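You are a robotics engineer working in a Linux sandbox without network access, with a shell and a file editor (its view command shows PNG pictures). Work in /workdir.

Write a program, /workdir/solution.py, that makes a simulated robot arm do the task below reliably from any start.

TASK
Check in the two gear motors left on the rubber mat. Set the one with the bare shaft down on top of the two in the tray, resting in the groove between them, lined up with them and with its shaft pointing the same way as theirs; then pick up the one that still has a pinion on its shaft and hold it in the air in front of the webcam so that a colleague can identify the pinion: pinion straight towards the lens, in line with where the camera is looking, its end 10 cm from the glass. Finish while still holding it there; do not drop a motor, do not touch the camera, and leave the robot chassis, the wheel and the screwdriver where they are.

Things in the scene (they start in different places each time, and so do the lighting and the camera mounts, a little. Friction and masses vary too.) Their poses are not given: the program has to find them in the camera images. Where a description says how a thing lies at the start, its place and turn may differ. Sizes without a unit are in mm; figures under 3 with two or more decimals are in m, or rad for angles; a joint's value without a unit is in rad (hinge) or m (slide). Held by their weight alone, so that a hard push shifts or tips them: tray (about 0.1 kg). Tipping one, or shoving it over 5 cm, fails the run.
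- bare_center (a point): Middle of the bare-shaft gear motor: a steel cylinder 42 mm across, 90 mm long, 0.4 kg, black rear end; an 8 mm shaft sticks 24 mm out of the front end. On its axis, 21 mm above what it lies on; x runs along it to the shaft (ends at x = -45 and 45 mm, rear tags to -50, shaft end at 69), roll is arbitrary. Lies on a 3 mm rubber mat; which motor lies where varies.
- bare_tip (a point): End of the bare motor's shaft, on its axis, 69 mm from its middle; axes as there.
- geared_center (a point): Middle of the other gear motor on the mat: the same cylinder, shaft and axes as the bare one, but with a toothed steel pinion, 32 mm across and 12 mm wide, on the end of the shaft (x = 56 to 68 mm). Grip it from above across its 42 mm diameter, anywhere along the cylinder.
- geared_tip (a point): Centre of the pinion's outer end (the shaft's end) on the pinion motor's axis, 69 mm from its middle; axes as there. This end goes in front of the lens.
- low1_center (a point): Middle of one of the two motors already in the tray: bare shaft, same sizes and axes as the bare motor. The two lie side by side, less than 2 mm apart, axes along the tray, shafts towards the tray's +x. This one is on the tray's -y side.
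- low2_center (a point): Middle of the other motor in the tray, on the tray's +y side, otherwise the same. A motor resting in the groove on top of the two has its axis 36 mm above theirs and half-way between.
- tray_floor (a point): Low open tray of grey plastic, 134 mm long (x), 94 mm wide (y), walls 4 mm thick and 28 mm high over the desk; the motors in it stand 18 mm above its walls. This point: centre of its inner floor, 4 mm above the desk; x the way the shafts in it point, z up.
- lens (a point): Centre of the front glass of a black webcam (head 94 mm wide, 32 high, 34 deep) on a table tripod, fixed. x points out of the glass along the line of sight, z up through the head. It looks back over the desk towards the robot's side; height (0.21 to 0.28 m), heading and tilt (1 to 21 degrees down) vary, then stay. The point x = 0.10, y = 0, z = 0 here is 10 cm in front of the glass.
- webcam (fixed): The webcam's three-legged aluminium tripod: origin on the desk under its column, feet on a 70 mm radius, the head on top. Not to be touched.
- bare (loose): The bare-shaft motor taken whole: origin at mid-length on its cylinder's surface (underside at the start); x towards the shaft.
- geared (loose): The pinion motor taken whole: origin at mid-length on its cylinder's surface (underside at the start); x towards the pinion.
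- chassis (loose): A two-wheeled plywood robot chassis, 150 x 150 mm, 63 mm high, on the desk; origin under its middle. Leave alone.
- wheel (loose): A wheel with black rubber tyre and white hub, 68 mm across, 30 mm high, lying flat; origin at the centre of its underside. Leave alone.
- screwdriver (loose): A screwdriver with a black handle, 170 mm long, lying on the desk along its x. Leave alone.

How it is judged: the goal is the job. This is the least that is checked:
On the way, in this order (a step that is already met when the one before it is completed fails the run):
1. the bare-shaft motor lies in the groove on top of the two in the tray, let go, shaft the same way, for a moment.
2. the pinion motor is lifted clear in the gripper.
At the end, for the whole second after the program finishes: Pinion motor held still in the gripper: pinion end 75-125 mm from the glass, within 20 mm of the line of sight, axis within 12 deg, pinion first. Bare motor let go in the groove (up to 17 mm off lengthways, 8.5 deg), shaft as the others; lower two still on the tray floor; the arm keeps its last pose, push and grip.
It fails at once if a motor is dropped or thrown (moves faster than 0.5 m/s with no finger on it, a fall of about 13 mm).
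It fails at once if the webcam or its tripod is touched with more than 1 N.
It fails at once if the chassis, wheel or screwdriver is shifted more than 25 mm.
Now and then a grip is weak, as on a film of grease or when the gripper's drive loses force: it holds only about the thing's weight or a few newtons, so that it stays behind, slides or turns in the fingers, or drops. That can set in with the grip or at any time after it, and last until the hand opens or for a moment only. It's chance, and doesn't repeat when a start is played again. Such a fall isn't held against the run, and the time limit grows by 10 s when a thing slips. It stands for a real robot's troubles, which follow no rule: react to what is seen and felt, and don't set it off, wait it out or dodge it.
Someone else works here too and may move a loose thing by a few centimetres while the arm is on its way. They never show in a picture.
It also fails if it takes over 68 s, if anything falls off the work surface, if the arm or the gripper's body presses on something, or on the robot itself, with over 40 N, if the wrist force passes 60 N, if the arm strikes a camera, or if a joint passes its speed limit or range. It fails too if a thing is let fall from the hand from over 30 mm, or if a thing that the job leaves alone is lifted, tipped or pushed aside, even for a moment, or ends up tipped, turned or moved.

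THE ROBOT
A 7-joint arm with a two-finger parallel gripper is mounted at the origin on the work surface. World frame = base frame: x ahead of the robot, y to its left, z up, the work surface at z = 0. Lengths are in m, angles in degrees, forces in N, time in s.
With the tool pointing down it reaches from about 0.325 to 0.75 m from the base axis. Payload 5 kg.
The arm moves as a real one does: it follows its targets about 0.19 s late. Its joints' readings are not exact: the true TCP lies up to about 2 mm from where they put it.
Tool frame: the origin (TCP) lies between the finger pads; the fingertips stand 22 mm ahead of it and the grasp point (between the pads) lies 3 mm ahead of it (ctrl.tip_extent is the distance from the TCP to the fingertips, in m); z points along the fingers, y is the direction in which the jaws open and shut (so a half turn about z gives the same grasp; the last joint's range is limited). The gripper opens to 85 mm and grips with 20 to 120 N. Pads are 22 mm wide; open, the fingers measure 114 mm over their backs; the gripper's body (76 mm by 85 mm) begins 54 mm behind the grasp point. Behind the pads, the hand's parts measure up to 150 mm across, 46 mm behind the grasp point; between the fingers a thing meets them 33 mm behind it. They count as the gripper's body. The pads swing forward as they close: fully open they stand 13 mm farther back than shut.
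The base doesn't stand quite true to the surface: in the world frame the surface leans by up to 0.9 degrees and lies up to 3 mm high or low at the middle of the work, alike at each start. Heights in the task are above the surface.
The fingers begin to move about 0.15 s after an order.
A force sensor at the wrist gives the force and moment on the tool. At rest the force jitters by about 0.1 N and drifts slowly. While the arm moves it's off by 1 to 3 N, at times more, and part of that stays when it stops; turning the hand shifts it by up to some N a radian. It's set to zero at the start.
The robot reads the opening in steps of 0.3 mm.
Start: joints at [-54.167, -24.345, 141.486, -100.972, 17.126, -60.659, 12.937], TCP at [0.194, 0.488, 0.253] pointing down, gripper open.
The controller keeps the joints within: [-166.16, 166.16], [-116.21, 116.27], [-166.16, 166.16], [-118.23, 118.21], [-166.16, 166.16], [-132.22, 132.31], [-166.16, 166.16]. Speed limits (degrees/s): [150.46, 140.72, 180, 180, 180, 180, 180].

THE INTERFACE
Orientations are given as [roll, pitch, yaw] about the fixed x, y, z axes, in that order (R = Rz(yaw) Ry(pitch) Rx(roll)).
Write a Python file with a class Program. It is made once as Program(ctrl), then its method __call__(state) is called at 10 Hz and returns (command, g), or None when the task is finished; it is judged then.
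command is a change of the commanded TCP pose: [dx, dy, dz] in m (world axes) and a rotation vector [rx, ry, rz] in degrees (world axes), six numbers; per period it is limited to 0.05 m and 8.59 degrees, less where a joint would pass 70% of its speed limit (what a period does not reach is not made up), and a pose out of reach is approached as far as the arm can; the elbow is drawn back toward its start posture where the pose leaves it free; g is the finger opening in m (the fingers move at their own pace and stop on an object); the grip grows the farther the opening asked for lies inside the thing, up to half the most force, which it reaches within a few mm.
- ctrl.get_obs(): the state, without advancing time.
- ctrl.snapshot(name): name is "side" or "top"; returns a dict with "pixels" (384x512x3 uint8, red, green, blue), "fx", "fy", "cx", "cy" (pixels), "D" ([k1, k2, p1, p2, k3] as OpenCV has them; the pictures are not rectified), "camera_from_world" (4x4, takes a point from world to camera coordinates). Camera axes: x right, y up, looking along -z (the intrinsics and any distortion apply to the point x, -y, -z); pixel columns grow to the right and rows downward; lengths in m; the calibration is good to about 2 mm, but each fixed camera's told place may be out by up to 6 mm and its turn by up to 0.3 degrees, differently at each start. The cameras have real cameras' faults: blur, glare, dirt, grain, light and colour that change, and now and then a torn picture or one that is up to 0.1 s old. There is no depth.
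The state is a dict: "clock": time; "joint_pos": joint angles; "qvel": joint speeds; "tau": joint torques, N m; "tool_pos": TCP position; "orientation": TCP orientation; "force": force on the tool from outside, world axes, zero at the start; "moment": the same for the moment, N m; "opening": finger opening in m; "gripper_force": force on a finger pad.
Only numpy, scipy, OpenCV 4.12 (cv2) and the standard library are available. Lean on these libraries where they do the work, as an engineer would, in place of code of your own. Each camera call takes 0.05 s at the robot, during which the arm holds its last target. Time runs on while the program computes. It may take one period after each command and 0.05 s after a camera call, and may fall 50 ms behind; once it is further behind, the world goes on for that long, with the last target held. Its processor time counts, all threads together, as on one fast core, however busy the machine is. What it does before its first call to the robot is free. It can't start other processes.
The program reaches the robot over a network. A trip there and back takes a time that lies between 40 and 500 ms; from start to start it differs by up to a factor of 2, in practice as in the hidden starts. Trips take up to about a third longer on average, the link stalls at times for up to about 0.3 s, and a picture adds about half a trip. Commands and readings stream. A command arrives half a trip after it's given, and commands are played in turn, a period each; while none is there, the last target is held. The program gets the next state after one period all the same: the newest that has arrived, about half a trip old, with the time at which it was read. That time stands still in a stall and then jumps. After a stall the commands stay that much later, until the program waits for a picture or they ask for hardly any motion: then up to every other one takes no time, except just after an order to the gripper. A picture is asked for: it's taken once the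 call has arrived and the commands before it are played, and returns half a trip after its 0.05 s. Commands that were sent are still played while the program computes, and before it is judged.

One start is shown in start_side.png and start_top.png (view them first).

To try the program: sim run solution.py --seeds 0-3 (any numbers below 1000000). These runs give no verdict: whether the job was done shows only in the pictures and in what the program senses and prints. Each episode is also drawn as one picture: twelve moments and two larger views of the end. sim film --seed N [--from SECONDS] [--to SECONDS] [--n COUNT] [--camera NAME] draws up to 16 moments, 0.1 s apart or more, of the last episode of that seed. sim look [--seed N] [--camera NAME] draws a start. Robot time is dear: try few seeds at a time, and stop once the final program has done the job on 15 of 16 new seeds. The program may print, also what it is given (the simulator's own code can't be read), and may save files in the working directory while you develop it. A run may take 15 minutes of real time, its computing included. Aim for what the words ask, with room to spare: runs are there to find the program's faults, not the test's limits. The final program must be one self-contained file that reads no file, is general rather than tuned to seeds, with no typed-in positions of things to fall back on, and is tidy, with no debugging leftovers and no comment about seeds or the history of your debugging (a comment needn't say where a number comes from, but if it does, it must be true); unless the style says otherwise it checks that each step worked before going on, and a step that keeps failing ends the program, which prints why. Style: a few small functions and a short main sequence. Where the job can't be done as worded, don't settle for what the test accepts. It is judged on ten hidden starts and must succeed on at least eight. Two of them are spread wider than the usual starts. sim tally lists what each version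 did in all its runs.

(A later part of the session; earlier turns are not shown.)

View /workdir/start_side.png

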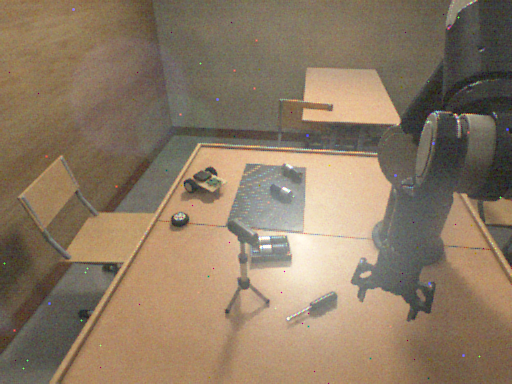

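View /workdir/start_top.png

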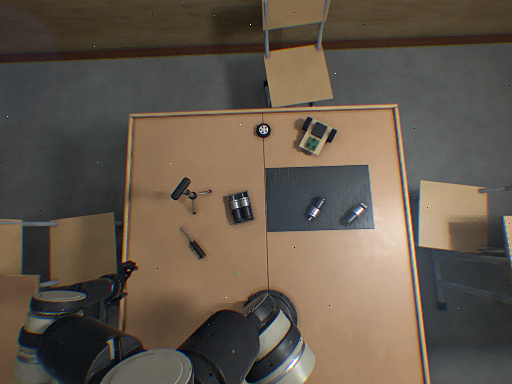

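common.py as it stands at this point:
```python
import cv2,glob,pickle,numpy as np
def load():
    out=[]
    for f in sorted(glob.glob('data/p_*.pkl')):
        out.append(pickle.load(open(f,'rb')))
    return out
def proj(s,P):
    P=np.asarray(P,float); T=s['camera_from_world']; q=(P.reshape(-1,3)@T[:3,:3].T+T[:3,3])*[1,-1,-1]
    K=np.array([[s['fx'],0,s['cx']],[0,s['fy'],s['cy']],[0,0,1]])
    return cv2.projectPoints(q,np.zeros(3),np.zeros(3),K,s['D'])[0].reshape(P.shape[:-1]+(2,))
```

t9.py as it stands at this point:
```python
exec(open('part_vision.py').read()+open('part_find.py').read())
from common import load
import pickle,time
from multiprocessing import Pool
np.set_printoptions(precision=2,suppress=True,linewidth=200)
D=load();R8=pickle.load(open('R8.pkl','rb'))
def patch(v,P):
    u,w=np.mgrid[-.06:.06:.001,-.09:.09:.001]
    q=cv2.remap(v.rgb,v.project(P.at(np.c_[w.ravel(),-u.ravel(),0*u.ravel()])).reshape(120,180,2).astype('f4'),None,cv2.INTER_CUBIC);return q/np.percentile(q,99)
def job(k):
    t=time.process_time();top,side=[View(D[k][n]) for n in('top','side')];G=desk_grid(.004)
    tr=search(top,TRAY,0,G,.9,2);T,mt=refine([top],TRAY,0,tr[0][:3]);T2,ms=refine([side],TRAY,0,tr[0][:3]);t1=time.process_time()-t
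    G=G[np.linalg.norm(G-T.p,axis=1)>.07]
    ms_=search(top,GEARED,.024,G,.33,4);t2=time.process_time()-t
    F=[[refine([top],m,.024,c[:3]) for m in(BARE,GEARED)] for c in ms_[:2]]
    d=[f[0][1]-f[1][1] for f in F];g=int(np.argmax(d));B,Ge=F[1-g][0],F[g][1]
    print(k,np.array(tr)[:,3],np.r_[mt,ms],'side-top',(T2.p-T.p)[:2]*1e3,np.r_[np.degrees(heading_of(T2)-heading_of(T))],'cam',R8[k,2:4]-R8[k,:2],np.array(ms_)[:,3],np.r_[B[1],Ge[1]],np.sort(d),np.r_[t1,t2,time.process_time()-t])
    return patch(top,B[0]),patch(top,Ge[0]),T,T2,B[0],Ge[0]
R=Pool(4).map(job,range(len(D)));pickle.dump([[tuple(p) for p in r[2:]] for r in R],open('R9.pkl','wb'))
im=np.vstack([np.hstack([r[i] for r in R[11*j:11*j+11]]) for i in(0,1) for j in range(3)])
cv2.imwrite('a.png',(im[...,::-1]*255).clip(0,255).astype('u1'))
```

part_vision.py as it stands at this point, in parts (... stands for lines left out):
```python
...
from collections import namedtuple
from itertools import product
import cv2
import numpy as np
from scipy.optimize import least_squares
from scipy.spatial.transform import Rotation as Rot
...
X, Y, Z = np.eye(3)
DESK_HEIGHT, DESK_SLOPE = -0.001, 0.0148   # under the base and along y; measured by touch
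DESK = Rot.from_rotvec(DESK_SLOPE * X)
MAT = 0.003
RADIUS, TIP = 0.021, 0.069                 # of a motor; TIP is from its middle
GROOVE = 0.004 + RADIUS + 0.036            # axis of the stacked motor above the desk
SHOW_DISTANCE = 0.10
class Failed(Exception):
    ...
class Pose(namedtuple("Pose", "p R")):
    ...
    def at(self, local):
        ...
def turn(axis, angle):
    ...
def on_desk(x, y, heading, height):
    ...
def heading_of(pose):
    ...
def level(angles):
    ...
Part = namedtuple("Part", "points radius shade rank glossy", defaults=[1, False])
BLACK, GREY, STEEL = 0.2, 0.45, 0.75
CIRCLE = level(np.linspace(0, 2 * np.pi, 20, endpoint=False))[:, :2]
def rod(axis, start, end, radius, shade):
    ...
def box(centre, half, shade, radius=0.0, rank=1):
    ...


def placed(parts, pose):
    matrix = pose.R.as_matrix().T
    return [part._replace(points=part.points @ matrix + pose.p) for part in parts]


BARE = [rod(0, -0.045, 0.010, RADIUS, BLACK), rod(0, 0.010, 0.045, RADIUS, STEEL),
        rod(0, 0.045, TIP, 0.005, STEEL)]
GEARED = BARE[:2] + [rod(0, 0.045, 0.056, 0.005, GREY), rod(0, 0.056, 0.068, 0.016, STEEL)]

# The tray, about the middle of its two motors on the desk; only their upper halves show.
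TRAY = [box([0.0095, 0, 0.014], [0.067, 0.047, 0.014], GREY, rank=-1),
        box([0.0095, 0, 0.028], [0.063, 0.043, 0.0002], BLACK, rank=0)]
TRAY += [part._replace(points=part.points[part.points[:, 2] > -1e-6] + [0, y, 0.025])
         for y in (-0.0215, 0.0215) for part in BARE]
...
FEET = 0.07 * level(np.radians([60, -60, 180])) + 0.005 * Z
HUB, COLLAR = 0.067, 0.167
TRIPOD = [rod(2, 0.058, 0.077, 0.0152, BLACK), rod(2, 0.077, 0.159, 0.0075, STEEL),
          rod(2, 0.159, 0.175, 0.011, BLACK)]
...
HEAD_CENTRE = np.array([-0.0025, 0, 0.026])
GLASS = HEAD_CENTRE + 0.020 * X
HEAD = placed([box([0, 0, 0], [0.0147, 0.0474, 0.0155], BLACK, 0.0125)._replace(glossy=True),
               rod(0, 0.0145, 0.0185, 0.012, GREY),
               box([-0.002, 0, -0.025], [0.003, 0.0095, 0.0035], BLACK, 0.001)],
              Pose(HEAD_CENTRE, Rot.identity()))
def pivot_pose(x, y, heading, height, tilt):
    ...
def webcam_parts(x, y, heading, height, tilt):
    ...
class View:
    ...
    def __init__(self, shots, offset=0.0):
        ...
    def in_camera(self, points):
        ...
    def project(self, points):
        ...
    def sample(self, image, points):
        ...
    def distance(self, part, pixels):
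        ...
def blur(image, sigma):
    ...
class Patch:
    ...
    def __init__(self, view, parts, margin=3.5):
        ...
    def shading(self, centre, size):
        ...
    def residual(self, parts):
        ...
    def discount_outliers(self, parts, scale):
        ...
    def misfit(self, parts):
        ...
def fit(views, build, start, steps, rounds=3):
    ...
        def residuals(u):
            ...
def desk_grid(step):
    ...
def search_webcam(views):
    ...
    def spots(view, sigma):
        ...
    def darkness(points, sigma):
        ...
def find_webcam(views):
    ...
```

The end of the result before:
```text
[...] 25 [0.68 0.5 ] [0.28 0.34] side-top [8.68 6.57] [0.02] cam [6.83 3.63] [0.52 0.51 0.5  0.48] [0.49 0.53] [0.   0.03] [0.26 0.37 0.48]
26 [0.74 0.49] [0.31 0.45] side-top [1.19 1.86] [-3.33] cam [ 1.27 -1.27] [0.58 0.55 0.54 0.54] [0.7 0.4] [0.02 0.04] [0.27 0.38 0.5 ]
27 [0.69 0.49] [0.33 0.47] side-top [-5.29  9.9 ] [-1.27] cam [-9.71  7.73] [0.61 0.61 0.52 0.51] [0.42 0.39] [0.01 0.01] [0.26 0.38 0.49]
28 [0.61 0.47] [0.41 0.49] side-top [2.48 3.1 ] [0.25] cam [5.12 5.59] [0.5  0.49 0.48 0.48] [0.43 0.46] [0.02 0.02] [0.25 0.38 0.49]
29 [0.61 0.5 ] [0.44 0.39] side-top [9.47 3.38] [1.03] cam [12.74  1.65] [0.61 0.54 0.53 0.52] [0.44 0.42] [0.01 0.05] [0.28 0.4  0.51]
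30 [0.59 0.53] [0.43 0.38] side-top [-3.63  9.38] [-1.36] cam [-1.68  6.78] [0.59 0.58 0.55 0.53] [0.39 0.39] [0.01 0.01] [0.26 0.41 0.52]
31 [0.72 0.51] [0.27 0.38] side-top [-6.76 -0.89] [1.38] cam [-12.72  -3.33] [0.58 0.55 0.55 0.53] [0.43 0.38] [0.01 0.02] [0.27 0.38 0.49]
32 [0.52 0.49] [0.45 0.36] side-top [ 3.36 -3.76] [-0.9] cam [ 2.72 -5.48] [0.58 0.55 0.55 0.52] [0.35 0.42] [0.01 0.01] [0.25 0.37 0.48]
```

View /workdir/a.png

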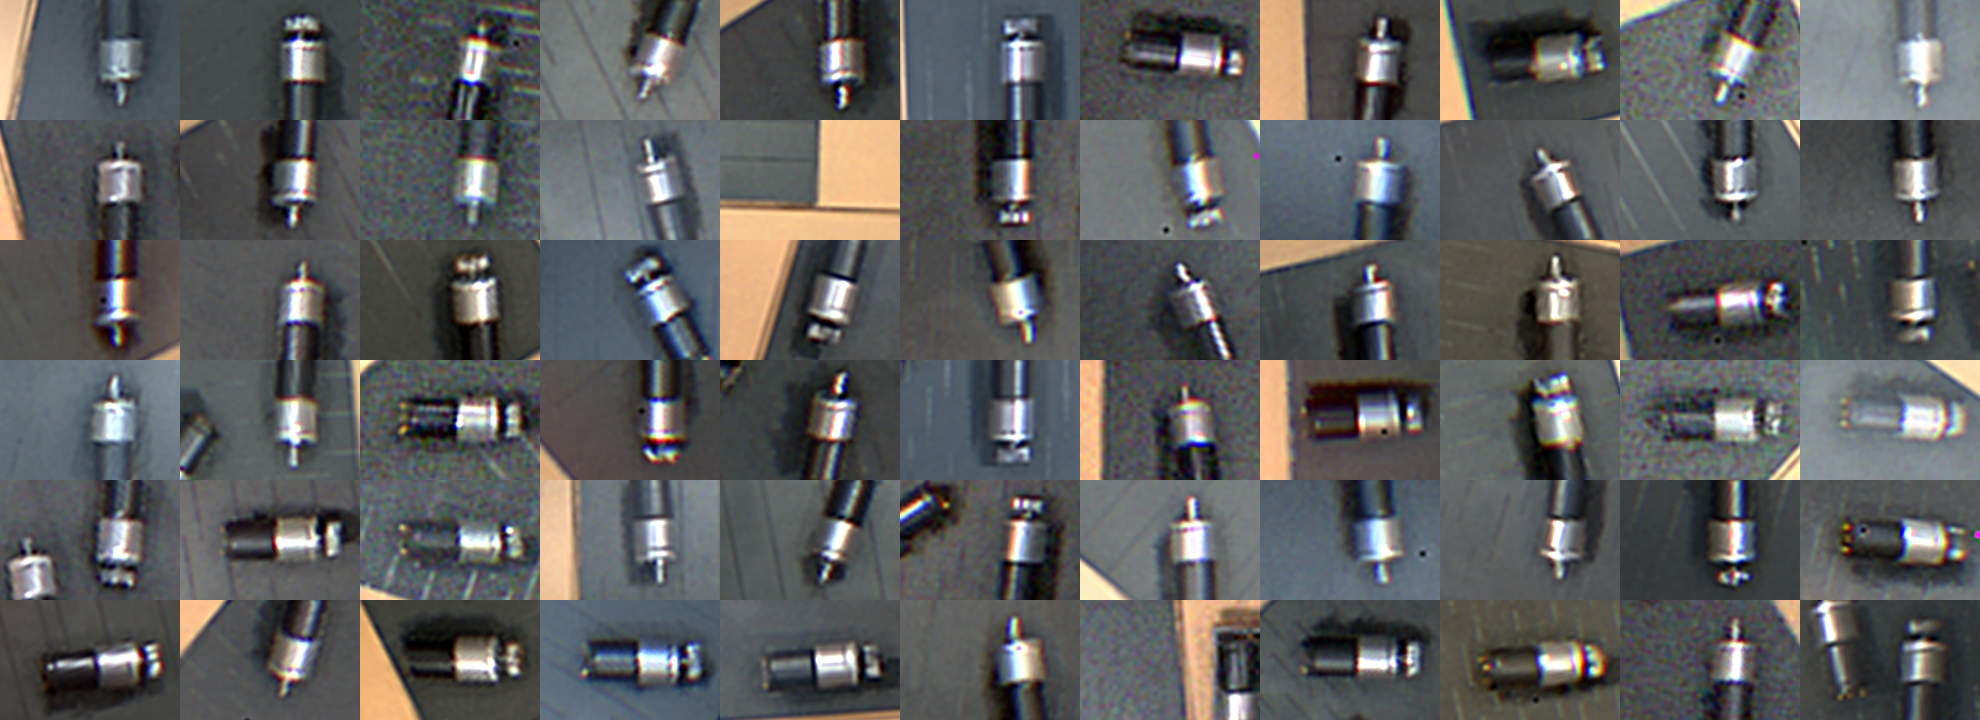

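```bash
cd /workdir; cat > t10.py <<'E'
exec(open('part_vision.py').read()+open('part_find.py').read())
from common import load
import pickle,time
from scipy.optimize import minimize
np.set_printoptions(precision=0,suppress=True,linewidth=250)
D=load();V=[View(d['top']) for d in D]
w,u=np.meshgrid(np.arange(-.063,.0841,.003),np.arange(-.033,.0331,.003))
def patch(v,img,p,w=w,u=u):
    x=p[0]+w*np.cos(p[2])-u*np.sin(p[2]);y=p[1]+w*np.sin(p[2])+u*np.cos(p[2])
    return cv2.remap(img,v.project(np.dstack([x,y,DESK_HEIGHT+DESK_SLOPE*y+.028])).astype('f4'),None,cv2.INTER_LINEAR)
nz=lambda a:(a-a.mean())/np.linalg.norm(a-a.mean())
def bx(x0,x1,h): return .5-.5*np.tanh(np.maximum(np.maximum(x0-w,w-x1),abs(u)-h)/.003)
T=[bx(.01,.048,.016)+.6*bx(.048,.069,h)-.25*bx(-.047,.008,.021) for h in(.005,.012)]
items=[]
for v in V:
    L=np.log(v.grey+30);G=desk_grid(.003);G=G[(G[:,0]>.375)&(G[:,0]<.635)&(G[:,1]<-.025)&(G[:,1]>-.455)]+.028*Z
    s=v.sample(blur(L,2.5),G)-v.sample(blur(cv2.medianBlur(v.grey.astype('u1'),25).astype('f4'),1)+30,G).astype('f4').__array__().__rpow__(1)*0-np.log(v.sample(cv2.medianBlur(v.grey.astype('u1'),25),G)+30.)
    s-=3*v.sample(blur(((v.rgb[...,0]-v.rgb[...,2])/(v.grey+30)).clip(0),2),G)
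    for _ in range(2):
        g=G[s.argmax()];s[np.linalg.norm(G-g,axis=1)<.06]=-9;items.append([v,L,g])
for it in range(3):
    out=[]
    for v,L,g in items:
        f=lambda p,t:-(nz(patch(v,L,p))*nz(t)).sum()
        P=lambda q:(q[0]-.029*np.cos(q[2]),q[1]-.029*np.sin(q[2]),q[2])
        r=[]
        for t in T:
            a=min(np.radians(np.arange(0,360,10)),key=lambda a:f(P((*g[:2],a)),t));x0=np.r_[g[:2],a]
            o=minimize(lambda q:f(P(q),t),x0,method='Nelder-Mead',options=dict(initial_simplex=np.vstack([x0,x0+np.diag([.004,.004,.1])]),maxfev=80));r.append((o.fun,P(o.x)))
        out.append(r)
    lab=[]
    for k in range(0,len(out),2):
        d=[o[0][0]-o[1][0] for o in out[k:k+2]];g=np.argmax(d);lab+=[(k+1-g,0),(k+g,1)]
        if it==2: print(np.sort(d)*1000,np.array([out[k+1-g][0][0],out[k+g][1][0]])*100)
    T=[np.mean([nz(patch(*items[i][:2],out[i][c][1])) for i,c in lab if c==cc],0) for cc in(0,1)];T=[(t+t[::-1])/2 for t in T]
pickle.dump([out[i][c][1] for i,c in lab],open('lab.pkl','wb'))
print((w[0]*1000)[::1])
for t in T: print((t[:12]-t[0].mean())/(t.max()-t[0].mean())*99)
w2,u2=np.meshgrid(np.arange(-.09,.0899,.001),np.arange(-.05,.05,.001))
I=[[patch(items[i][0],items[i][0].rgb,out[i][c][1],w2,u2) for i,c in lab if c==cc] for cc in(0,1)];I=[[a/np.percentile(a,99.5) for a in q] for q in I]
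im=np.vstack([np.hstack(I[c][11*j:11*j+11]) for c in(0,1) for j in range(3)]);m=np.hstack([np.mean(q,0) for q in I])
cv2.imwrite('a.png',(np.vstack([im,cv2.resize(m,(im.shape[1],500))])[...,::-1]*255).clip(0,255).astype('u1'))
E
export OMP_NUM_THREADS=1 OPENBLAS_NUM_THREADS=1; python3 t10.py
```

View /workdir/a.png

```text
[-45.  13.] [-95. -91.]
[-46.  42.] [-95. -91.]
[-43.  72.] [-88. -88.]
[-38.  27.] [-86. -88.]
[-65.  33.] [-79. -87.]
[-55.  42.] [-92. -84.]
[-28.  30.] [-88. -85.]
[-50.  65.] [-87. -75.]
[-57.  16.] [-88. -78.]
[-26.  22.] [-87. -90.]
[-46.  37.] [-93. -82.]
[-22.  25.] [-90. -90.]
[-14.  80.] [-73. -82.]
[-58.  73.] [-94. -90.]
[-31.  39.] [-77. -79.]
[-45. -16.] [-73. -47.]
[-44.  37.] [-78. -79.]
[-47.  27.] [-90. -89.]
[-36.  36.] [-87. -87.]
[-20.   7.] [-80. -73.]
[-11.  25.] [-80. -84.]
[-48.  25.] [-93. -87.]
[-75.  32.] [-84. -80.]
[-37.  21.] [-86. -85.]
[-18.  43.] [-80. -82.]
[-57.  62.] [-85. -87.]
[46. 65.] [-68. -78.]
[-39.  31.] [-88. -87.]
[-6. 13.] [-73. -53.]
[-19.  61.] [-73. -81.]
[-40.  42.] [-83. -86.]
[-51.  37.] [-93. -83.]
[-49.  33.] [-80. -87.]
[-63. -60. -57. -54. -51. -48. -45. -42. -39. -36. -33. -30. -27. -24. -21. -18. -15. -12.  -9.  -6.  -3.   0.   3.   6.   9.  12.  15.  18.  21.  24.  27.  30.  33.  36.  39.  42.  45.  48.  51.  54.  57.  60.  63.  66.  69.  72.  75.  78.  81.
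  84.]
[[ 16.  13.  12.  10.   7.   4.   1.  -1.  -2.  -3.  -4.  -5.  -7.  -7.  -7.  -7.  -8.  -7.  -6.  -6.  -7.  -8.  -9.  -9.  -9.  -9.  -9.  -9.  -9.  -8.  -6.  -5.  -5.  -4.  -2.   0.   2.   3.   4.   6.   7.   8.   9.  10.  10.  10.  10.  11.  11.
   12.]
 [ 13.  11.   8.   6.   4.   1.  -1.  -3.  -4.  -6.  -7.  -9. -10. -11. -11. -12. -12. -12. -11. -11. -12. -12. -13. -14. -15. -15. -15. -15. -14. -13. -12. -11.  -9.  -7.  -5.  -2.  -0.   2.   3.   4.   6.   7.   8.   9.   9.  10.  10.  11.  11.
   12.]
 [ 11.   8.   6.   4.   1.  -1.  -3.  -6.  -7.  -9. -11. -13. -14. -14. -15. -15. -15. -16. -15. -15. -16. -16. -16. -17. -18. -18. -20. -19. -18. -17. -16. -15. -13. -11.  -9.  -6.  -3.  -1.   1.   2.   4.   4.   5.   7.   8.   9.  10.  10.  11.
   12.]
 [  9.   6.   4.   1.  -2.  -4.  -6.  -8. -10. -13. -14. -16. -18. -19. -19. -19. -18. -18. -18. -18. -19. -18. -17. -17. -16. -15. -16. -16. -15. -13. -13. -12. -12. -11. -10.  -6.  -2.  -1.  -1.  -1.   0.   0.   2.   4.   6.   8.   9.   9.  10.
   11.]
 [  8.   4.   1.  -2.  -6.  -8. -10. -14. -18. -21. -22. -25. -28. -29. -28. -29. -27. -28. -28. -28. -29. -28. -26. -21. -10.  -2.  -0.  -1.  -1.  -0.  -0.   0.   0.  -0.   1.   5.   8.   3.  -3.  -5.  -5.  -4.  -2.   0.   2.   5.   7.   8.   9.
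   11.]
 [  6.   2.  -2.  -5. -10. -12. -15. -24. -33. -36. -40. -44. -46. -45. -45. -45. -46. -47. -46. -46. -46. -48. -45. -34.  -7.  12.  16.  15.  14.  13.  13.  13.  14.  13.  13.  19.  21.   8.  -5. -11. -11.  -9.  -6.  -3.   0.   3.   6.   7.   9.
   10.]
 [  3.  -1.  -4.  -8. -11. -10. -14. -30. -41. -46. -49. -52. -54. -53. -53. -54. -53. -52. -53. -54. -55. -58. -57. -43.  -6.  21.  26.  24.  23.  23.  21.  21.  22.  21.  19.  29.  33.  13.  -9. -15. -14. -11.  -7.  -4.  -1.   2.   4.   6.   8.
   10.]
 [  1.  -3.  -6. -10. -11.  -9. -15. -30. -40. -45. -45. -44. -44. -45. -46. -45. -44. -44. -45. -46. -46. -47. -49. -40.   1.  34.  39.  38.  37.  36.  35.  35.  35.  33.  30.  41.  47.  18. -11. -20. -19. -14. -10.  -6.  -3.   1.   3.   5.   7.
    9.]
 [ -0.  -4.  -7. -13. -17. -17. -20. -24. -28. -33. -29. -25. -25. -25. -25. -25. -25. -24. -24. -25. -24. -26. -30. -28.  14.  54.  60.  59.  58.  58.  59.  58.  58.  55.  48.  61.  65.  28.  -9. -24. -26. -20. -15. -10.  -6.  -2.   1.   4.   7.
    9.]
 [ -1.  -6. -10. -16. -21. -23. -22. -13. -13. -17. -10.  -2.  -1.  -2.  -2.  -2.  -3.  -1.  -1.  -1.  -2.  -2.  -8. -13.  27.  74.  82.  81.  80.  80.  81.  82.  81.  77.  68.  80.  83.  45.   2. -17. -17.  -9.  -5.  -2.  -1.  -1.   0.   4.   7.
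    9.]
 [ -2.  -7. -12. -18. -22. -23. -19.  -4.  -2.  -6.   4.  14.  15.  15.  14.  13.  13.  14.  14.  14.  13.  13.   7.  -2.  36.  86.  94.  93.  93.  94.  94.  94.  94.  90.  82.  92.  93.  61.  26.  15.  21.  31.  34.  32.  25.  14.   4.   3.   6.
    8.]
 [ -3.  -8. -12. -17. -22. -20. -14.   0.   1.  -1.   9.  17.  21.  20.  19.  19.  19.  19.  19.  19.  18.  17.  12.   1.  37.  90.  99.  97.  96.  96.  97.  97.  97.  94.  89.  95.  96.  70.  45.  43.  53.  56.  59.  56.  46.  27.   7.   3.   6.
    8.]]
[[ 19.  17.  15.  13.  12.  10.   7.   3.  -1.  -4.  -4.  -3.  -4.  -4.  -5.  -6.  -7.  -8.  -9.  -9.  -8.  -9. -10.  -9.  -8.  -8.  -7.  -8.  -7.  -5.  -5.  -5.  -4.  -3.  -3.  -2.  -1.  -0.  -0.   0.   2.   3.   4.   5.   6.   7.   8.  10.  12.
   14.]
 [ 18.  16.  13.  11.   9.   7.   5.   1.  -4.  -6.  -6.  -7.  -7.  -7.  -8. -10. -12. -12. -12. -13. -13. -13. -13. -13. -13. -12. -12. -12. -12. -11. -11. -10.  -8.  -7.  -6.  -6.  -6.  -5.  -5.  -4.  -2.  -1.   1.   2.   2.   3.   5.   7.   9.
   12.]
 [ 15.  12.  10.   8.   7.   5.   2.  -3.  -7.  -8.  -9.  -9. -10. -11. -12. -13. -14. -16. -17. -17. -18. -17. -17. -16. -16. -16. -15. -16. -16. -14. -13. -12. -11. -10.  -9.  -8.  -8.  -9. -10.  -8.  -7.  -5.  -3.  -2.  -1.   1.   2.   4.   7.
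    9.]
 [ 13.   9.   7.   6.   4.   2.  -1.  -6. -10. -12. -12. -13. -15. -16. -17. -17. -18. -20. -21. -21. -22. -22. -20. -19. -15. -11. -10. -12. -11.  -9.  -8.  -8.  -6.  -6.  -4.  -3.  -4.  -9. -14. -14. -12. -10.  -8.  -6.  -4.  -1.   0.   2.   5.
    6.]
 [ 10.   6.   4.   3.   1.  -2.  -5. -13. -21. -22. -23. -26. -27. -29. -29. -28. -29. -29. -30. -31. -31. -32. -31. -25. -10.   2.   4.   2.   1.   2.   2.   2.   4.   4.   6.   8.   7.  -3. -18. -21. -18. -12.  -9.  -7.  -6.  -4.  -1.   1.   3.
    5.]
 [  7.   4.   2.   0.  -3.  -6. -11. -23. -36. -39. -42. -47. -47. -47. -47. -46. -47. -47. -48. -48. -48. -49. -49. -38. -10.  14.  18.  16.  15.  16.  16.  16.  16.  15.  15.  20.  23.   5. -20. -26. -19.  -7.   0.   2.   1.  -3.  -3.  -1.   2.
    3.]
 [  6.   3.  -1.  -3.  -6.  -7. -11. -26. -40. -44. -50. -53. -55. -54. -55. -55. -55. -55. -56. -55. -56. -57. -58. -49. -12.  21.  27.  26.  25.  25.  26.  26.  25.  25.  23.  30.  36.  13. -22. -31. -17.   9.  22.  22.  15.   1.  -4.  -3.  -0.
    2.]
 [  5.   1.  -2.  -5.  -6.  -5.  -9. -21. -33. -39. -44. -43. -42. -43. -43. -42. -43. -44. -46. -46. -45. -47. -50. -47. -10.  31.  40.  39.  38.  37.  38.  38.  38.  37.  34.  40.  48.  21. -22. -34. -15.  24.  46.  45.  31.   6.  -7.  -6.  -2.
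    1.]
 [  5.   2.  -1.  -6. -10. -11. -12. -17. -22. -27. -28. -21. -19. -20. -20. -21. -21. -22. -23. -23. -23. -25. -28. -32.   0.  48.  60.  59.  58.  57.  57.  58.  58.  56.  50.  54.  63.  34. -18. -38. -17.  31.  58.  59.  40.   9.  -9.  -8.  -4.
   -0.]
 [  5.   2.  -3.  -8. -13. -16. -15. -12. -11. -14.  -8.   2.   3.   3.   2.   1.   1.   1.  -0.   0.   0.  -1.  -6. -17.  17.  69.  80.  80.  79.  78.  78.  78.  79.  78.  69.  71.  80.  51.  -8. -35. -17.  32.  55.  56.  41.  10.  -9.  -9.  -5.
   -2.]
 [  5.   1.  -4.  -9. -12. -13. -11.  -6.  -4.  -6.   3.  13.  14.  14.  13.  12.  13.  13.  13.  13.  13.  14.  12.  -4.  25.  80.  93.  93.  92.  91.  91.  92.  93.  92.  84.  84.  94.  70.  12. -22.  -8.  35.  55.  55.  44.  10. -11. -10.  -7.
   -3.]
 [  6.   0.  -4.  -8. -11. -11.  -9.  -4.  -3.  -5.   3.  13.  15.  13.  14.  14.  13.  14.  14.  15.  15.  17.  14.  -2.  27.  83.  96.  95.  94.  95.  95.  96.  97.  97.  91.  90.  99.  76.  20. -15.  -1.  39.  55.  55.  44.   9. -12. -11.  -7.
   -3.]]
```

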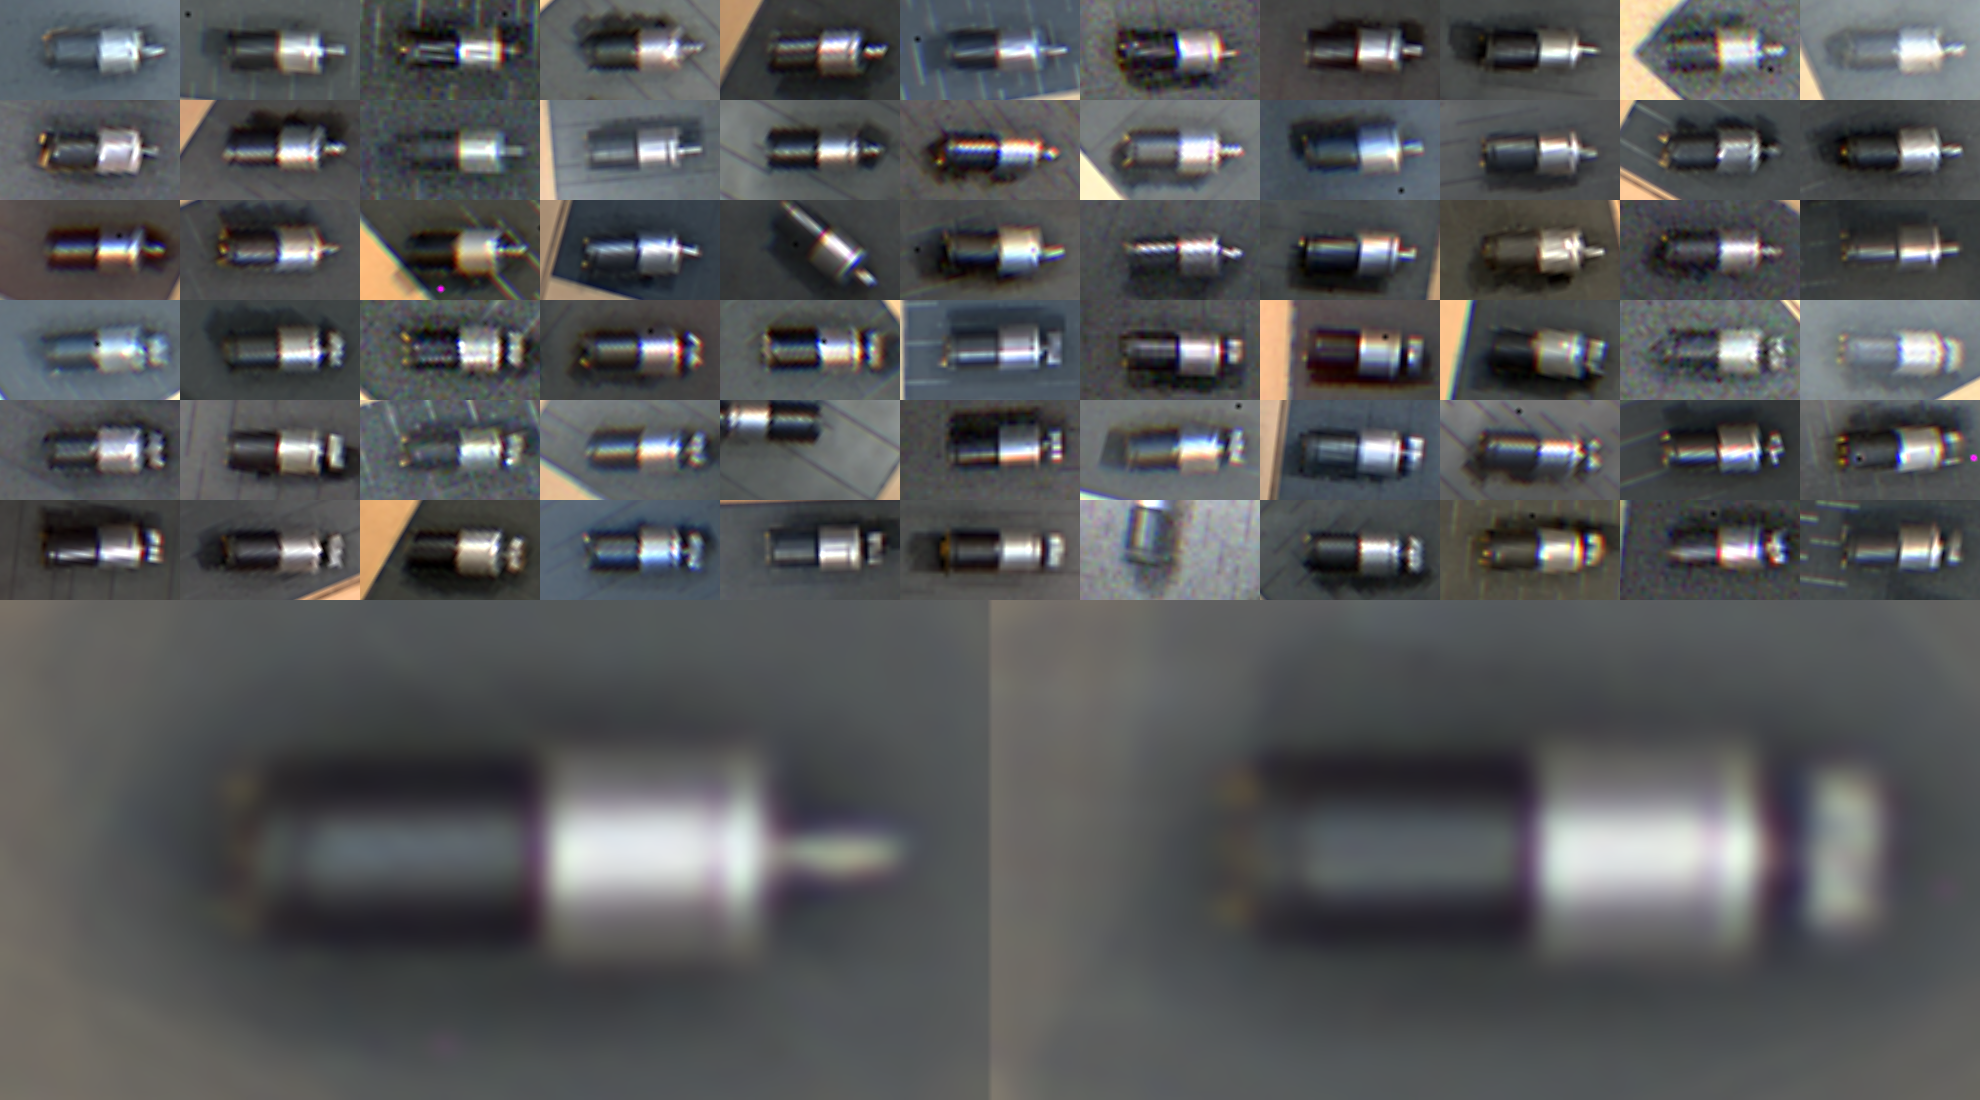

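```bash
cd /workdir; sed -i 's/0.010, RADIUS, BLACK), rod(0, 0.010, 0.045/0.007, RADIUS, BLACK), rod(0, 0.007, 0.046/; s/rod(0, 0.045, TIP/rod(0, 0.046, TIP/; s/rod(0, 0.045, 0.056/rod(0, 0.046, 0.056/' part_vision.py
cat > part_find.py <<'E'


# How a motor looks from above, the mat being 0: for stretches along its axis, the mean
# brightness at 0, 3, 6 ... mm beside the axis.
BODY = [(-0.046, 0.007, [17, 14, 0, -22, -44, -54, -46, -28]), (0.007, 0.047, [97, 93, 80, 58, 37, 25, 15, 0])]
LOOKS = {"bare": BODY + [(0.047, 0.068, [55, 28, -10])],
         "geared": BODY + [(0.047, 0.056, [0, -12, -28]), (0.056, 0.068, [55, 55, 55, 55, 45, 22])]}
ON_MAT, ON_DESK, IN_TRAY = -12, 90, -20
CELL = 0.004


def motor_look(kind, backdrop):
    def look(x, y):
        image, inside = np.zeros_like(x) + backdrop, np.zeros(x.shape, bool)
        for start, end, profile in LOOKS[kind]:
            beside = 0.003 * np.arange(len(profile))
            part = (x >= start) & (x < end) & (abs(y) <= beside[-1])
            image[part] = np.interp(abs(y[part]), beside, profile)
        return image, (abs(x - 0.011) < 0.066) & (abs(y) < 0.03)
    return look


def tray_look(x, y):
    outside = np.maximum(abs(x - 0.0095) - 0.067, abs(y) - 0.047)
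    image, _ = motor_look("bare", np.where(outside < 0, IN_TRAY, ON_DESK))(x, abs(y) - 0.0215)
    return image, outside < 0.01


def search(view, look, height, area, count=1):
    """The best few (score, x, y, heading) in an area (x0, x1, y0, y1) for a look at a height."""
    def bands(image):
        return blur(image, 0.6), blur(image, 0.6) - blur(image, 2.5)

    half = 23
    edge = half * CELL
    x, y = np.mgrid[area[0] - edge:area[1] + edge:CELL, area[2] - edge:area[3] + edge:CELL]
    plane = np.dstack([x, y, DESK_HEIGHT + DESK_SLOPE * y + height])
    images = bands(cv2.remap(np.log(view.grey + 30), view.project(plane).astype(np.float32), None, cv2.INTER_LINEAR))
    u, v = np.mgrid[-2 * half - 0.5:2 * half + 1, -2 * half - 0.5:2 * half + 1] * CELL / 2
    headings, scores = np.radians(np.arange(0, 360, 7.5)), []
    for c, s, _ in level(headings):
        template, mask = (cv2.resize(np.float32(a), None, fx=0.5, fy=0.5, interpolation=cv2.INTER_AREA)
                          for a in look(c * u + s * v, c * v - s * u))
        mask /= mask.sum()
        scores.append([correlate(image, band, mask) for image, band in zip(images, bands(template))])
    both=np.array(scores);scores = np.mean(scores, axis=1)
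    best, found = scores.max(0), []
    for _ in range(count):
        i, j = np.unravel_index(best.argmax(), best.shape)
        k=scores[:, i, j].argmax()
        found.append((best[i, j], *plane[i + half, j + half, :2], headings[k],*both[k,:,i,j]))
        cv2.circle(best, (int(j), int(i)), 11, -1, -1)
    return found


def correlate(image, template, mask):
    """Normalised correlation under a mask, damped where the image is flat."""
    def slide(image, kernel):
        return cv2.matchTemplate(image, kernel, cv2.TM_CCORR)

    template = template - (template * mask).sum()
    variance = (slide(image ** 2, mask) - slide(image, mask) ** 2).clip(0) + 0.04 ** 2
    return slide(image, template * mask) / np.sqrt(variance * (template ** 2 * mask).sum())


def refine(views, model, height, start):
    found, misfit = fit(views, lambda v, _: placed(model, on_desk(*v, height)), start, [0.004, 0.004, 0.1])
    return on_desk(*found, height), misfit
E
cat > t9.py <<'E'
exec(open('part_vision.py').read()+open('part_find.py').read())
from common import load
import pickle,time
from multiprocessing import Pool
np.set_printoptions(precision=2,suppress=True,linewidth=250)
D=load();R8=pickle.load(open('R8.pkl','rb'))
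def patch(v,P):
    u,w=np.mgrid[-.05:.05:.001,-.09:.09:.001]
    q=cv2.remap(v.rgb,v.project(P.at(np.c_[w.ravel(),-u.ravel(),0*u.ravel()])).reshape(100,180,2).astype('f4'),None,cv2.INTER_CUBIC);return q/np.percentile(q,99)
def job(k):
    t=time.process_time();top,side=[View(D[k][n]) for n in('top','side')];A=(.3,.78,-.52,.45)
    tr=np.array(search(top,tray_look,.032,A,2));T,mt=refine([top],TRAY,0,tr[0][1:4]);T2,ms=refine([side],TRAY,0,tr[0][1:4]);t1=time.process_time()-t
    ts=np.array(search(side,tray_look,.032,(T.p[0]-.06,T.p[0]+.06,T.p[1]-.06,T.p[1]+.06),2))
    c={n:np.array([f for f in search(top,motor_look(n,ON_MAT),.028,A,6) if np.hypot(*(f[1:3]-T.p[:2]))>.06]) for n in LOOKS}
    fp=np.array([f for f in search(top,motor_look('bare',ON_DESK),.028,A,6) if np.hypot(*(f[1:3]-T.p[:2]))>.06])
    b=c['bare'][:2];g=np.array([c['geared'][np.linalg.norm(c['geared'][:,1:3]-p[1:3],axis=1).argmin()] for p in b]);d=g[:,0]-b[:,0];i=d.argmax()
    B,G=b[1-i],g[i]
    print(k,'tray',tr[:,0],np.r_[tr[0,1:3]-T.p[:2]]*1e3,np.r_[np.degrees(tr[0,3]-heading_of(T)+3)%360-171.9],'side',ts[:,0],np.r_[ts[0,1:3]-T2.p[:2]]*1e3,'mot',c['bare'][:3,0],c['geared'][:3,0],np.sort(d),'fp',fp[0,:3],np.r_[t1,time.process_time()-t])
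    return patch(top,on_desk(*B[1:4],.028)),patch(top,on_desk(*G[1:4],.028)),T,T2,B,G
R=Pool(4).map(job,range(len(D)));pickle.dump([[tuple(p) for p in r[2:]] for r in R],open('R9.pkl','wb'))
im=np.vstack([np.hstack([r[i] for r in R[11*j:11*j+11]]) for i in(0,1) for j in range(3)])
cv2.imwrite('a.png',(im[...,::-1]*255).clip(0,255).astype('u1'))
E
export OMP_NUM_THREADS=1 OPENBLAS_NUM_THREADS=1; python3 t9.py | sort -n
```

View /workdir/a.png

```text
0 tray [0.76 0.5 ] [2.05 0.38] [2.41] side [0.69 0.5 ] [ 1.2  -0.31] mot [0.83 0.82 0.7 ] [0.85 0.79 0.65] [-0.03  0.02] fp [0.67 0.77 0.41] [0.42 1.11]
1 tray [0.7  0.52] [1.05 0.63] [-0.4] side [0.67 0.49] [ 2.53 -2.58] mot [0.89 0.8  0.72] [0.88 0.82 0.65] [-0.07  0.08] fp [ 0.67  0.42 -0.31] [0.36 1.06]
2 tray [0.69 0.49] [0.22 2.46] [-4.24] side [0.6 0.5] [3.11 1.4 ] mot [0.87 0.77 0.71] [0.84 0.8  0.64] [-0.06  0.07] fp [0.64 0.76 0.38] [0.35 1.07]
3 tray [0.77 0.54] [ 1.42 -3.3 ] [-2.96] side [0.53 0.42] [ 4.49 -8.45] mot [0.81 0.79 0.61] [0.84 0.75 0.57] [-0.04  0.04] fp [0.64 0.75 0.43] [0.38 1.1 ]
4 tray [0.7  0.51] [2.04 1.14] [2.48] side [0.59 0.41] [0.14 1.07] mot [0.83 0.76 0.73] [0.87 0.72 0.69] [-0.04  0.04] fp [ 0.65  0.48 -0.32] [0.35 1.04]
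5 tray [0.72 0.52] [ 2.29 -0.82] [1.98] side [0.7  0.54] [-1.14 -1.63] mot [0.86 0.79 0.65] [0.84 0.81 0.61] [-0.04  0.05] fp [ 0.68  0.42 -0.32] [0.34 1.07]
6 tray [0.75 0.52] [ 1.32 -2.77] [-1.91] side [0.63 0.5 ] [ 1.82 -2.91] mot [0.83 0.81 0.63] [0.86 0.78 0.57] [-0.05  0.05] fp [0.65 0.75 0.34] [0.39 1.09]
7 tray [0.72 0.55] [1.31 1.23] [2.24] side [0.6  0.44] [-1.57 -8.29] mot [0.86 0.71 0.71] [0.79 0.78 0.65] [-0.08  0.08] fp [ 0.6   0.72 -0.23] [0.37 1.05]
8 tray [0.76 0.48] [2.49 1.35] [-3.15] side [0.56 0.41] [0.29 0.36] mot [0.84 0.71 0.58] [0.8  0.74 0.58] [-0.04  0.03] fp [0.63 0.68 0.42] [0.35 1.04]
9 tray [0.67 0.5 ] [-1.93 -0.27] [1.25] side [0.76 0.55] [-1.8   1.18] mot [0.85 0.79 0.68] [0.85 0.8  0.6 ] [-0.05  0.06] fp [ 0.6   0.77 -0.17] [0.4  1.09]
10 tray [0.68 0.54] [-0.12 -2.79] [-0.65] side [0.54 0.43] [ 3.19 -6.14] mot [0.83 0.74 0.7 ] [0.78 0.78 0.61] [-0.05  0.04] fp [0.61 0.75 0.36] [0.34 1.03]
11 tray [0.76 0.55] [ 3.05 -0.59] [0.82] side [0.52 0.39] [ 3.5  -2.68] mot [0.84 0.83 0.69] [0.87 0.79 0.62] [-0.04  0.03] fp [0.64 0.77 0.41] [0.35 1.07]
12 tray [0.69 0.52] [-0.89 -4.17] [1.54] side [0.46 0.3 ] [-2.23 23.42] mot [0.76 0.74 0.67] [0.83 0.72 0.62] [-0.03  0.07] fp [ 0.64  0.43 -0.19] [0.35 1.05]
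13 tray [0.69 0.52] [2.01 2.9 ] [-4.96] side [0.7  0.51] [ 0.69 -0.46] mot [0.89 0.77 0.74] [0.84 0.8  0.65] [-0.09  0.07] fp [0.58 0.62 0.07] [0.35 1.05]
14 tray [0.67 0.51] [ 2.6  -1.32] [0.47] side [0.59 0.41] [-6.27 23.94] mot [0.8  0.79 0.69] [0.84 0.72 0.65] [-0.06  0.04] fp [ 0.66  0.58 -0.42] [0.36 1.05]
15 tray [0.78 0.55] [-0.07 -0.31] [-1.5] side [0.51 0.37] [ 4.4 -9.4] mot [0.81 0.69 0.63] [0.74 0.72 0.55] [-0.08  0.06] fp [ 0.73  0.55 -0.18] [0.35 1.04]
16 tray [0.74 0.5 ] [-0.28 -4.98] [1.28] side [0.5  0.37] [-1.2  24.01] mot [0.76 0.74 0.55] [0.77 0.73 0.51] [-0.03  0.04] fp [0.66 0.69 0.35] [0.37 1.08]
17 tray [0.79 0.53] [-0.33 -1.93] [3.66] side [0.64 0.4 ] [-0.48 -1.51] mot [0.81 0.8  0.68] [0.84 0.79 0.61] [-0.02  0.04] fp [ 0.59  0.76 -0.25] [0.34 1.04]
18 tray [0.8  0.56] [ 2.88 -1.58] [-0.41] side [0.61 0.43] [ 1.07 32.26] mot [0.83 0.79 0.63] [0.85 0.79 0.59] [-0.04  0.06] fp [ 0.62  0.74 -0.18] [0.33 1.04]
19 tray [0.73 0.49] [-2.35 -2.3 ] [-1.16] side [0.47 0.36] [15.7  24.09] mot [0.79 0.7  0.67] [0.75 0.73 0.63] [-0.04  0.03] fp [ 0.53  0.38 -0.  ] [0.34 1.06]
20 tray [0.76 0.49] [0.9  2.55] [-1.97] side [0.7 0.5] [ 0.85 -1.91] mot [0.81 0.77 0.69] [0.86 0.74 0.65] [-0.03  0.05] fp [0.64 0.73 0.37] [0.35 1.06]
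21 tray [0.71 0.48] [-0.15  0.42] [-0.24] side [0.56 0.38] [-6.28 34.28] mot [0.88 0.76 0.65] [0.84 0.78 0.57] [-0.03  0.02] fp [ 0.64  0.76 -0.18] [0.31 1.02]
22 tray [0.75 0.52] [ 1.13 -3.51] [2.59] side [0.47 0.4 ] [ 2.21 -3.93] mot [0.82 0.74 0.61] [0.81 0.76 0.55] [-0.06  0.06] fp [ 0.64  0.48 -0.4 ] [0.34 1.12]
23 tray [0.69 0.51] [1.1  2.33] [-4.1] side [0.59 0.42] [ 4.51 -2.59] mot [0.85 0.75 0.67] [0.83 0.8  0.63] [-0.05  0.08] fp [ 0.62  0.46 -0.07] [0.35 1.05]
24 tray [0.7  0.51] [0.44 2.1 ] [-1.66] side [0.69 0.53] [0.12 2.41] mot [0.78 0.76 0.66] [0.83 0.74 0.58] [-0.02  0.05] fp [0.65 0.78 0.39] [0.34 1.04]
25 tray [0.78 0.55] [ 2.05 -1.83] [-1.23] side [0.58 0.46] [-5.03 25.49] mot [0.85 0.81 0.71] [0.87 0.79 0.67] [-0.06  0.06] fp [0.61 0.72 0.4 ] [0.33 1.03]
26 tray [0.82 0.55] [-0.31 -2.17] [-0.82] side [0.49 0.39] [ 2.   -5.17] mot [0.75 0.73 0.7 ] [0.78 0.72 0.65] [-0.03  0.04] fp [0.66 0.69 0.36] [0.34 1.05]
27 tray [0.8  0.52] [-0.17  0.12] [0.39] side [0.6  0.48] [ 1.88 -1.8 ] mot [0.83 0.78 0.66] [0.86 0.79 0.58] [-0.05  0.09] fp [ 0.66  0.51 -0.07] [0.32 1.02]
28 tray [0.73 0.5 ] [ 0.87 -1.44] [0.3] side [0.55 0.4 ] [ 1.31 29.78] mot [0.74 0.69 0.65] [0.75 0.74 0.59] [0.   0.05] fp [ 0.54  0.38 -0.46] [0.34 1.02]
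29 tray [0.7  0.48] [ 1.48 -3.13] [4.87] side [0.55 0.4 ] [-0.71 24.95] mot [0.75 0.72 0.61] [0.83 0.7  0.57] [-0.02  0.08] fp [0.64 0.71 0.33] [0.34 1.04]
30 tray [0.67 0.53] [0.94 0.4 ] [2.28] side [0.64 0.47] [ 3.28 -1.22] mot [0.8  0.8  0.64] [0.86 0.75 0.58] [-0.05  0.05] fp [ 0.63  0.72 -0.23] [0.33 1.03]
31 tray [0.77 0.56] [3.84 0.13] [1.5] side [0.6  0.49] [-1.13 -3.  ] mot [0.87 0.79 0.68] [0.85 0.83 0.63] [-0.04  0.06] fp [0.63 0.76 0.4 ] [0.33 1.03]
32 tray [0.65 0.51] [1.9  1.22] [-0.63] side [0.76 0.53] [ 0.59 -0.11] mot [0.81 0.79 0.73] [0.85 0.77 0.7 ] [-0.02  0.04] fp [0.63 0.7  0.38] [0.32 1.03]
```

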